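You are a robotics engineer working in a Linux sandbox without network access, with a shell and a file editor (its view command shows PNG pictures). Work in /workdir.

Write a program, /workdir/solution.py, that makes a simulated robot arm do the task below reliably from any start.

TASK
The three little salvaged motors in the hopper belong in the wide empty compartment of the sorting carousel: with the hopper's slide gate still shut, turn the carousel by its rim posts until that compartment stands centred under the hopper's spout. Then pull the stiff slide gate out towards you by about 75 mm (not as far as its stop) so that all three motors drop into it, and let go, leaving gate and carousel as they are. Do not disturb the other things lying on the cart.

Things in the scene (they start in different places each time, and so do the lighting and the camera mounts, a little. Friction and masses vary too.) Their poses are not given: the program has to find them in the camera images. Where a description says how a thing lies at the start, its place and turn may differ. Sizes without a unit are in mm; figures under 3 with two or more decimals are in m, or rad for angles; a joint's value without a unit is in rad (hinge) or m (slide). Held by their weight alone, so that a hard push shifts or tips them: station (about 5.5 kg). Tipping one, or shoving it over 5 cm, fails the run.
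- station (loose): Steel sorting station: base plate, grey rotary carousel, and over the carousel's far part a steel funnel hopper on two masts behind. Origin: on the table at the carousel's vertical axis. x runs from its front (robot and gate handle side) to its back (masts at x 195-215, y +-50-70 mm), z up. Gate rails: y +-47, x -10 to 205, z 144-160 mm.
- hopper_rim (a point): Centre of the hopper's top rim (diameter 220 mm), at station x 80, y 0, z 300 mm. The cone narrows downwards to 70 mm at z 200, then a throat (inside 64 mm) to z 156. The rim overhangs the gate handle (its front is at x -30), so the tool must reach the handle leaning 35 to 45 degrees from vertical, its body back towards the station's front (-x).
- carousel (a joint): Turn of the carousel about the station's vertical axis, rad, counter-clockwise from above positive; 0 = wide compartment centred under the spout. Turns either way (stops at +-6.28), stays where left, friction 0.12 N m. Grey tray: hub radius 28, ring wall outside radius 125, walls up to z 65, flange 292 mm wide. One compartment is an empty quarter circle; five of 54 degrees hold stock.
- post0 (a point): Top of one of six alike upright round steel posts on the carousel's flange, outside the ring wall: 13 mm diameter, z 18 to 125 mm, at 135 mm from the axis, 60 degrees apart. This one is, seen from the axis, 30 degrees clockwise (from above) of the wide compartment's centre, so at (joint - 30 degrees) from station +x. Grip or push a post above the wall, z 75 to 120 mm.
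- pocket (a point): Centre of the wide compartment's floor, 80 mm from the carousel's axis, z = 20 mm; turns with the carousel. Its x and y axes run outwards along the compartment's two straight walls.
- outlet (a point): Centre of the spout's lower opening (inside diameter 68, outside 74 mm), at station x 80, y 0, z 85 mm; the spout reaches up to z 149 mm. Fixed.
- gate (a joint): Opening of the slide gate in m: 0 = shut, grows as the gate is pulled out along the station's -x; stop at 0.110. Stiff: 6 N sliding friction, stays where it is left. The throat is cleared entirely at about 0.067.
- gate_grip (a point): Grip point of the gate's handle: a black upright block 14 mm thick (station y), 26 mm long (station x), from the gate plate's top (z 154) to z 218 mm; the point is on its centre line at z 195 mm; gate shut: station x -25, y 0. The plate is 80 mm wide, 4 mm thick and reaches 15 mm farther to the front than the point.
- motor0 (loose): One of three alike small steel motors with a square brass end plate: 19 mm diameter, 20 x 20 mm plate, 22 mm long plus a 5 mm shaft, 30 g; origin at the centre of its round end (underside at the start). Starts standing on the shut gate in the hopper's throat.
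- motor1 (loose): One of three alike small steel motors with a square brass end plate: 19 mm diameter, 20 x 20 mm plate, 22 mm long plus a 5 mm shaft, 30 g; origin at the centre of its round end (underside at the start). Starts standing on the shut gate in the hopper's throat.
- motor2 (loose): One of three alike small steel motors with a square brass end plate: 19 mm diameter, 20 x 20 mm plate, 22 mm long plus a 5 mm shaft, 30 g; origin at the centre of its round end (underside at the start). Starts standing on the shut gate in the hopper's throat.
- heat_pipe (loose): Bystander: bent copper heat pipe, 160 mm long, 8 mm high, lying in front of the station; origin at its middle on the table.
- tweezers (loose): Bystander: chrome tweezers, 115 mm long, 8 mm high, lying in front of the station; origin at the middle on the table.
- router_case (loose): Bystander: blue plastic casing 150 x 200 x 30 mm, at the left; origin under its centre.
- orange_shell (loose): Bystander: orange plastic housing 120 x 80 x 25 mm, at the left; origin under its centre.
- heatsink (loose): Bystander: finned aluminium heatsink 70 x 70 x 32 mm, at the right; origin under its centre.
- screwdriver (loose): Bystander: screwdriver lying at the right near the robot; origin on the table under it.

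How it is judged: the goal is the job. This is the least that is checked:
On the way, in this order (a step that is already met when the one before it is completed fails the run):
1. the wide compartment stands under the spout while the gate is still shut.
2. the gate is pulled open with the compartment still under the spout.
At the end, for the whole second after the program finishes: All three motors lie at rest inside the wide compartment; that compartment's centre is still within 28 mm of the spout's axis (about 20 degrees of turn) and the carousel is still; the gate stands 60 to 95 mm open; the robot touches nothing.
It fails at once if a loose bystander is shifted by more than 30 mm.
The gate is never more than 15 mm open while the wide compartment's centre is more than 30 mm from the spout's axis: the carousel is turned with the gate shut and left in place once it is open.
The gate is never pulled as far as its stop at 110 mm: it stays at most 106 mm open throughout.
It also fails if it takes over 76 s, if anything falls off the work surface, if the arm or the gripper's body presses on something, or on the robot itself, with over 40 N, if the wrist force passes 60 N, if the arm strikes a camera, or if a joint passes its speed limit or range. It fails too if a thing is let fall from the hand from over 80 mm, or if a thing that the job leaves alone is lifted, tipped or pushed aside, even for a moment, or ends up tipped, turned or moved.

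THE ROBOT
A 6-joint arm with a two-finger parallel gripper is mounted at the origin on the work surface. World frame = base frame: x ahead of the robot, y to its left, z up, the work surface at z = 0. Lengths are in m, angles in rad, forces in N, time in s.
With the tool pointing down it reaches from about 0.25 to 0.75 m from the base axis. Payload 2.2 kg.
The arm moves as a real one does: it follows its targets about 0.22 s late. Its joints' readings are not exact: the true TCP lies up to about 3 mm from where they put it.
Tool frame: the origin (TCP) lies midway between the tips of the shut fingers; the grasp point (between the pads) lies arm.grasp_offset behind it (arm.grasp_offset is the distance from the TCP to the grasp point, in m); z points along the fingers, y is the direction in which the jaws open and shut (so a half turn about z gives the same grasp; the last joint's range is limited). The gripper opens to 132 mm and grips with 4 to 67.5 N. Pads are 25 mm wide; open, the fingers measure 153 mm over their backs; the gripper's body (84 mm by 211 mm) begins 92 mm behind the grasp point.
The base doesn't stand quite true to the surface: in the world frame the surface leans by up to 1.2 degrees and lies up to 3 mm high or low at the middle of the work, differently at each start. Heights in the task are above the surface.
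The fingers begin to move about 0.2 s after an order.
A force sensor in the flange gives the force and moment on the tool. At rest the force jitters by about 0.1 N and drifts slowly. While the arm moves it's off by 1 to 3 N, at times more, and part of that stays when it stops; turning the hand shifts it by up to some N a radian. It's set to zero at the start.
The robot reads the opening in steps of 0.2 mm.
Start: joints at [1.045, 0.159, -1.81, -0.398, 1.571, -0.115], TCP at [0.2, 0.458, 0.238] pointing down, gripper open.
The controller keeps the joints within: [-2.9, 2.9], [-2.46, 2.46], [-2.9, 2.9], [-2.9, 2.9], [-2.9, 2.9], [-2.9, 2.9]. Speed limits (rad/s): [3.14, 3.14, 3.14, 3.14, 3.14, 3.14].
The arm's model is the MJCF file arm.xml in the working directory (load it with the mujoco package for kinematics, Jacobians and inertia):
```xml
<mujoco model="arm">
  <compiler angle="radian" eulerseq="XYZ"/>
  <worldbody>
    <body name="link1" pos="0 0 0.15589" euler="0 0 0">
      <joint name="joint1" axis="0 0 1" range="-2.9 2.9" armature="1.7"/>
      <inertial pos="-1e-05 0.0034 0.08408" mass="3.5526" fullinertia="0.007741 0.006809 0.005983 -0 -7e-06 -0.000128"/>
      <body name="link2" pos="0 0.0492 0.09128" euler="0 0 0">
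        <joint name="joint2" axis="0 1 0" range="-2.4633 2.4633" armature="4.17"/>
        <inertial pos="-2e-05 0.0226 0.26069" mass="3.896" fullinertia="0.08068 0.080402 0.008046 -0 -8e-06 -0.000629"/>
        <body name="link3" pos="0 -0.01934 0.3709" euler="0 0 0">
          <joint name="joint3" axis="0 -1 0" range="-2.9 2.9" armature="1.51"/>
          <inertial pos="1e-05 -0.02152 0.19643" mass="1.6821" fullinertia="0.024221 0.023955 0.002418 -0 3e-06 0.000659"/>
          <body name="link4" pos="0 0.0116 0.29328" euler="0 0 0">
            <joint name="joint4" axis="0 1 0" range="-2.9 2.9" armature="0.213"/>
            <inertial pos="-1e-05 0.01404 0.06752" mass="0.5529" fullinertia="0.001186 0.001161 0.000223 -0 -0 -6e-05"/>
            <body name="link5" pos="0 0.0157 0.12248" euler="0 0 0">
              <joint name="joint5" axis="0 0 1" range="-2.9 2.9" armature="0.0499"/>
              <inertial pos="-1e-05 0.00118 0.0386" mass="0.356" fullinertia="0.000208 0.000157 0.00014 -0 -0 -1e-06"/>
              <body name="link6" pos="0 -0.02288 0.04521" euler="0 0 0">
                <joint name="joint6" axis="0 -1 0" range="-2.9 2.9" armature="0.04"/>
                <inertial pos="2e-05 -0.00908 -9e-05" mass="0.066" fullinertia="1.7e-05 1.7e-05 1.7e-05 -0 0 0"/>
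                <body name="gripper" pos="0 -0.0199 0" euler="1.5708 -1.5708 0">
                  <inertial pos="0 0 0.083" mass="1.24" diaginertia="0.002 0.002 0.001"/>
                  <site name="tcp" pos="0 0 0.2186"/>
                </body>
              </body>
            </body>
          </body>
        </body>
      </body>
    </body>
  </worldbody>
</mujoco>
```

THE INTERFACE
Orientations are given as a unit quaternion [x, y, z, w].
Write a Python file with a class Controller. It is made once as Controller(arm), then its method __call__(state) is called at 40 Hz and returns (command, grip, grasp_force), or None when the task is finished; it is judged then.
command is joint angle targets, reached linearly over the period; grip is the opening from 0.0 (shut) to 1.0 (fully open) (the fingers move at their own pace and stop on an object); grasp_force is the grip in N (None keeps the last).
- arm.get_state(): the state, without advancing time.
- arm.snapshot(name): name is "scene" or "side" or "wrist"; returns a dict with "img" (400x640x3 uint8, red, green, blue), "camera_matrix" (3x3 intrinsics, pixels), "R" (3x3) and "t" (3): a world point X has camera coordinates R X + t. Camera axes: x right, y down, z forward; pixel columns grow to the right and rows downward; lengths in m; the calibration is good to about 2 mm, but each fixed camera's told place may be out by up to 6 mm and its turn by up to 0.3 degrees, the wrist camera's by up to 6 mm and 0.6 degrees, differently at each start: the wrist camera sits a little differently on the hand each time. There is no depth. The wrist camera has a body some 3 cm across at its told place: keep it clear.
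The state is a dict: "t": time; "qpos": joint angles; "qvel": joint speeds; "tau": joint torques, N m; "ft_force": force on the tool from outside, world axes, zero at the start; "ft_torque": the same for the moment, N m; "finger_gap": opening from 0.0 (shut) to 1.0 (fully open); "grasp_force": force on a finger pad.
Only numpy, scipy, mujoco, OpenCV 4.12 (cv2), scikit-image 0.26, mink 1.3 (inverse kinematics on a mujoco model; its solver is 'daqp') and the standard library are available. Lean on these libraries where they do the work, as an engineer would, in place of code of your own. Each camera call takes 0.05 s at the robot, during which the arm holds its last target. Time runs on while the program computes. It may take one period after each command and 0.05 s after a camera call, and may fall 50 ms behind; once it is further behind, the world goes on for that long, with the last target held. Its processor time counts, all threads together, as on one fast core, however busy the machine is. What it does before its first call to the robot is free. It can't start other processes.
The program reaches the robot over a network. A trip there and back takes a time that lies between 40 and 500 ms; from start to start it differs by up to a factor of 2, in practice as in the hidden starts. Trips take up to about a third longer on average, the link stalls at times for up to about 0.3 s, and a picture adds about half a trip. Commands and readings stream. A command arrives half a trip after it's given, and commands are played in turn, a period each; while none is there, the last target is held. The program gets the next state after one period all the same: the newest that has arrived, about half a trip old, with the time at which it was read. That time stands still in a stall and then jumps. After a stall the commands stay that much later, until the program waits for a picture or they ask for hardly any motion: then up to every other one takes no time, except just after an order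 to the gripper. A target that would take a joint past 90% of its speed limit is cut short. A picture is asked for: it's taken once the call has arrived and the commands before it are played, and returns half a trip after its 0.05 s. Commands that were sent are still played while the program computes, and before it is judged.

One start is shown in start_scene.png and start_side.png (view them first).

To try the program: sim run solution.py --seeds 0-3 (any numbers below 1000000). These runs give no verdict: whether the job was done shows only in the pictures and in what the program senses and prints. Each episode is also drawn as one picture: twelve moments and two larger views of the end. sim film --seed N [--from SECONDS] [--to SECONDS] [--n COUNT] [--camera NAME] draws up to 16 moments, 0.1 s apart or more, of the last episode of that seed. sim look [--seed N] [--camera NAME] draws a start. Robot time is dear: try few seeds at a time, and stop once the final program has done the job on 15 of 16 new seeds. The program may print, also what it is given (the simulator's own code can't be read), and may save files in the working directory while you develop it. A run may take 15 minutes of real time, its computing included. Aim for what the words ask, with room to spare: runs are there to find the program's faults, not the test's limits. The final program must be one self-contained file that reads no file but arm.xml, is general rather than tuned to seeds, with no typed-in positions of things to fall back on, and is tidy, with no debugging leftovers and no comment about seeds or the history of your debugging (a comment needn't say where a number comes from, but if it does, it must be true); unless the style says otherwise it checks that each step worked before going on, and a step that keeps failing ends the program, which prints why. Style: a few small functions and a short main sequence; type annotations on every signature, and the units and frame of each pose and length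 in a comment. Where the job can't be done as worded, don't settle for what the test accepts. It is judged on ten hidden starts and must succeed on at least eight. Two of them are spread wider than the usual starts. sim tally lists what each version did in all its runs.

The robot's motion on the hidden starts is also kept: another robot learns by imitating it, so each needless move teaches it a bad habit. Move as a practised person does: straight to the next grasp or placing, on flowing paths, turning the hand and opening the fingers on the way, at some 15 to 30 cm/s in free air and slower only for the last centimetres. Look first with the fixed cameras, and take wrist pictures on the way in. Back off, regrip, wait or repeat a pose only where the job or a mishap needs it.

View /workdir/start_scene.png

View /workdir/start_side.png

```bash
cd /workdir; ls -la; sim --help; sim run --help; sim look --help; sim film --help; nproc; python -V
```

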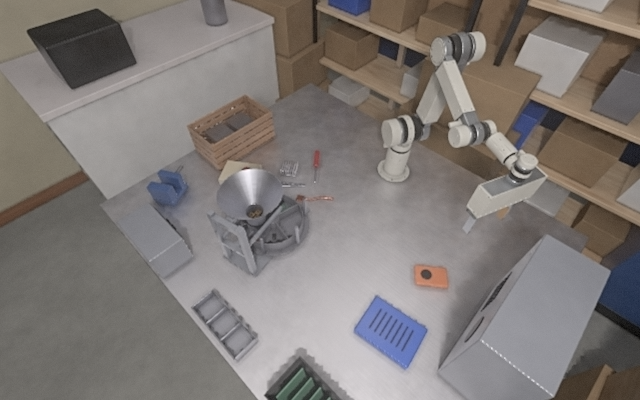

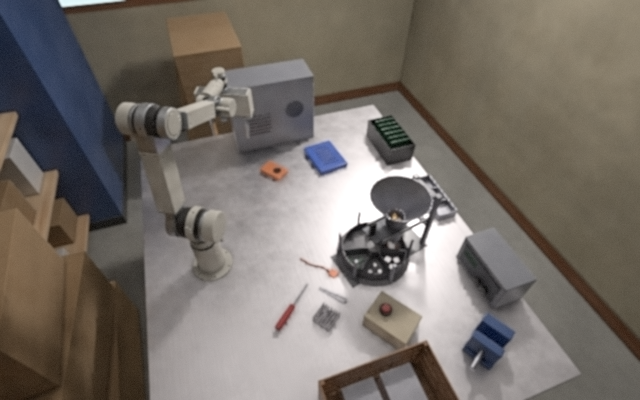

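```text
total 664
drwxr-xr-x  3 agent agent   4096 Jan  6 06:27 .
drwxr-xr-x 23 root  root    4096 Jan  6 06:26 ..
-rw-r--r--  1 agent agent   2059 Jan  1  1970 arm.xml
drwxr-xr-x  2 agent agent   4096 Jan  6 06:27 pics
-rw-r--r--  1 agent agent 339269 Jan  1  1970 start_scene.png
-rw-r--r--  1 agent agent 322975 Jan  1  1970 start_side.png
usage: sim [-h] {run,look,film,tally} ...

positional arguments:
  {run,look,film,tally}

options:
  -h, --help            show this help message and exit
usage: sim run [-h] [--seeds SEEDS] [--film] program

positional arguments:
  program

options:
  -h, --help     show this help message and exit
  --seeds SEEDS
  --film
usage: sim look [-h] [--seed SEED] [--camera CAMERA]

options:
  -h, --help       show this help message and exit
  --seed SEED
  --camera CAMERA
usage: sim film [-h] [--seed SEED] [--from START] [--to STOP] [--n N]
                [--camera CAMERA]

options:
  -h, --help       show this help message and exit
  --seed SEED
  --from START
  --to STOP
  --n N
  --camera CAMERA
4
Python 3.13.15
```

```bash
cd /workdir; ls pics; for s in 0 1 2; do for c in scene side wrist; do sim look --seed $s --camera $c; done; done; ls pics; sim tally
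```

```text
picture: /workdir/pics/look_1.png
picture: /workdir/pics/look_2.png
picture: /workdir/pics/look_3.png
picture: /workdir/pics/look_4.png
picture: /workdir/pics/look_5.png
picture: /workdir/pics/look_6.png
picture: /workdir/pics/look_7.png
picture: /workdir/pics/look_8.png
picture: /workdir/pics/look_9.png
look_1.png
look_2.png
look_3.png
look_4.png
look_5.png
look_6.png
look_7.png
look_8.png
look_9.png
no runs yet
```

```bash
cd /workdir; python -c "
import cv2,numpy as np
im=[cv2.imread(f'pics/look_{i}.png') for i in range(1,10)]
print(im[0].shape)
cv2.imwrite('m.png',np.vstack([np.hstack(im[i:i+3]) for i in (0,3,6)]))
a=cv2.imread('start_scene.png')[150:290,190:340];b=cv2.imread('start_side.png')[160:300,315:465]
cv2.imwrite('z.png',cv2.resize(np.hstack([a,b]),None,fx=6,fy=6,interpolation=cv2.INTER_CUBIC))
"
```

View /workdir/m.png

View /workdir/z.png

```text
(400, 640, 3)
```

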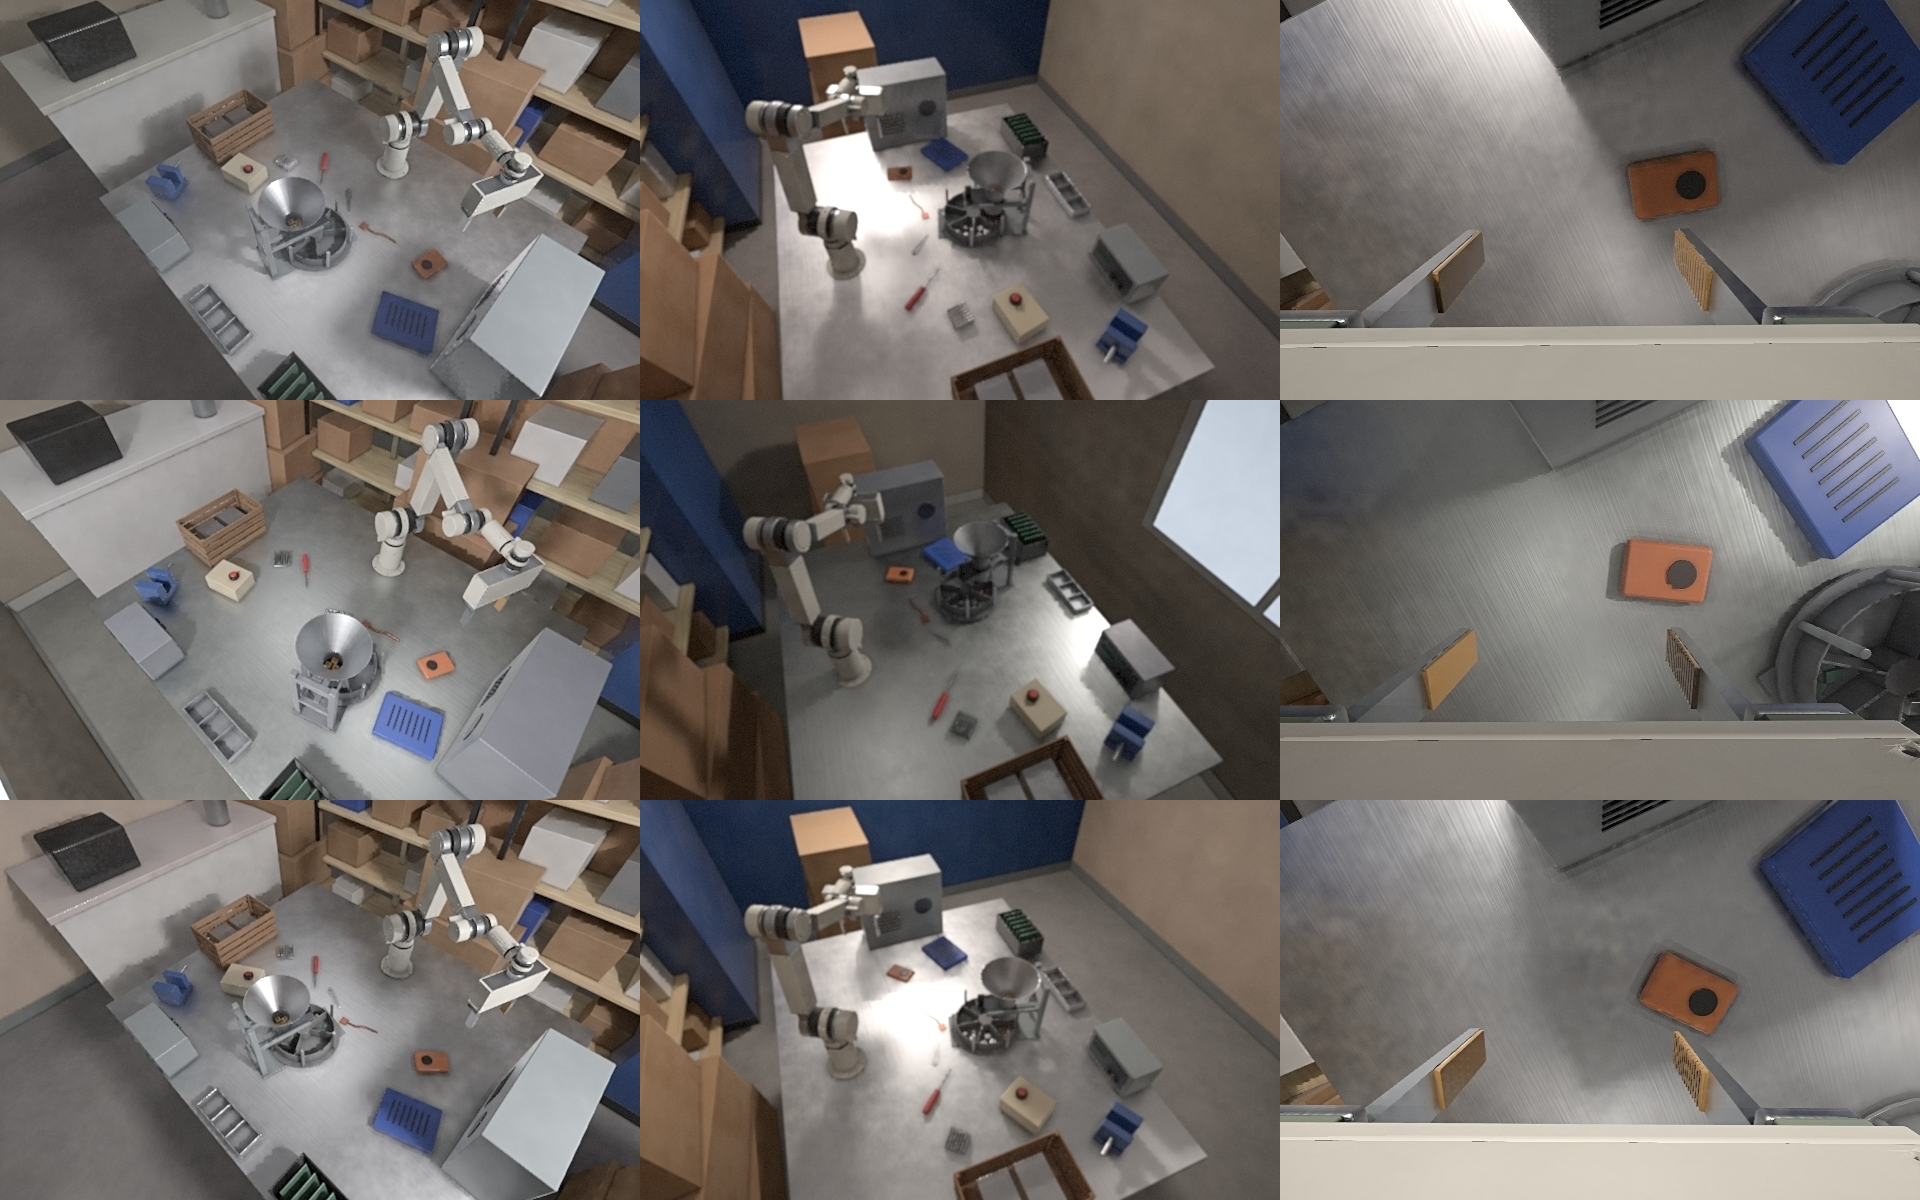

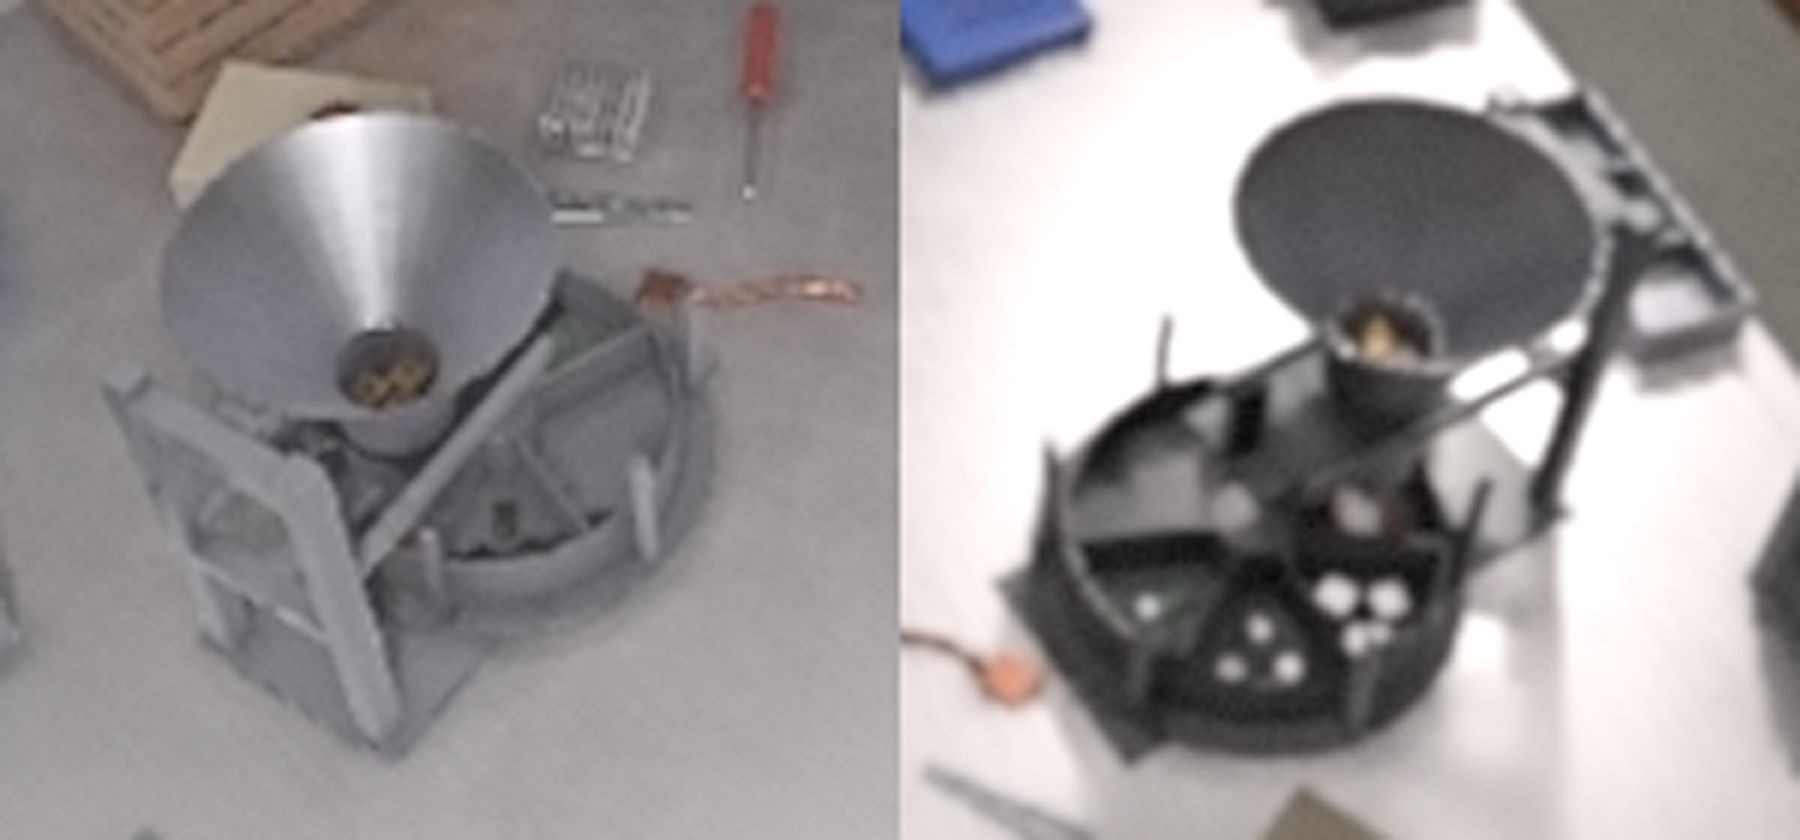

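```bash
cd /workdir; mkdir -p data; cat > probe0.py <<'E'
import pickle, time, os
class Controller:
    def __init__(s, arm):
        s.arm=arm
    def __call__(s, st):
        d={n:s.arm.snapshot(n) for n in ("scene","side","wrist")}
        d['st']=st
        print(st, s.arm.grasp_offset, s.arm.get_state()['t'], [a for a in dir(s.arm) if a[0]!='_'])
        for n in ("scene","side","wrist"):
            c=d[n]; print(n,c.keys(),c['camera_matrix'],c['R'],-c['R'].T@c['t'])
        pickle.dump(d,open(f'/workdir/data/p0_{len(os.listdir("/workdir/data"))}.pkl','wb'))
        return None
E
sim run probe0.py --seeds 0; ls data pics
```

```text
seed 0: ran (1.77 s)
  peaks (forces smoothed over 0.04 s; joint_speed as a share of its limit): {'wrist_N': 0.02, 'joint_speed': 0.0}
  printed:
    {'t': 0.0, 'qpos': array([ 1.04539993,  0.15946578, -1.81063688, -0.3971292 ,  1.57080306,
           -0.11461258]), 'qvel': array([ 0.00151071, -0.00093637, -0.00322162, -0.00189715, -0.00262505,
           -0.0001528 ]), 'tau': array([-5.42605301e-02, -1.58389513e+01,  1.17252728e+01, -2.97796139e+00,
           -7.16696794e-03,  2.20103153e-03]), 'ft_force': array([0., 0., 0.]), 'ft_torque': array([-3.66622527e-05, -5.15849608e-04,  3.12042793e-04]), 'grasp_force': 0.0, 'finger_gap': 1.00074040495618} 0.0115 0.4417 ['MotionError', 'get_state', 'grasp_offset', 'snapshot']
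    scene dict_keys(['img', 'camera_matrix', 'R', 't']) [[335.58797037   0.         321.85531412]
     [  0.         335.58797037 202.05718327]
     [  0.           0.           1.        ]] [[-0.69799404  0.7159211   0.01616472]
     [ 0.56848474  0.56769395 -0.59543991]
     [-0.43546461 -0.40642411 -0.80323721]] [1.00777677 0.50674863 1.17241004]
    side dict_keys(['img', 'camera_matrix', 'R', 't']) [[372.12640224   0.         325.75777409]
     [  0.         372.12640224 200.26909829]
     [  0.           0.           1.        ]] [[ 9.37119487e-01 -3.49008541e-01  3.23931599e-04]
     [-2.55061917e-01 -6.85497247e-01 -6.81936172e-01]
     [ 2.38223603e-01  6.38973054e-01 -7.31411616e-01]] [ 0.1489865  -0.91459809  1.22230281]
    wrist dict_keys(['img', 'camera_matrix', 'R', 't']) [[302.1107031    0.         316.36084527]
     [  0.         302.1107031  201.49208444]
     [  0.           0.           1.        ]] [[ 9.16706215e-01 -3.99561892e-01  9.48315792e-05]
     [-3.87103018e-01 -8.88063233e-01  2.47981748e-01]
     [-9.89998401e-02 -2.27363120e-01 -9.68764700e-01]] [0.24355569 0.52431803 0.43605533]
1 run
data:
p0_0.pkl

pics:
look_1.png
look_2.png
look_3.png
look_4.png
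look_5.png
look_6.png
look_7.png
look_8.png
look_9.png
```

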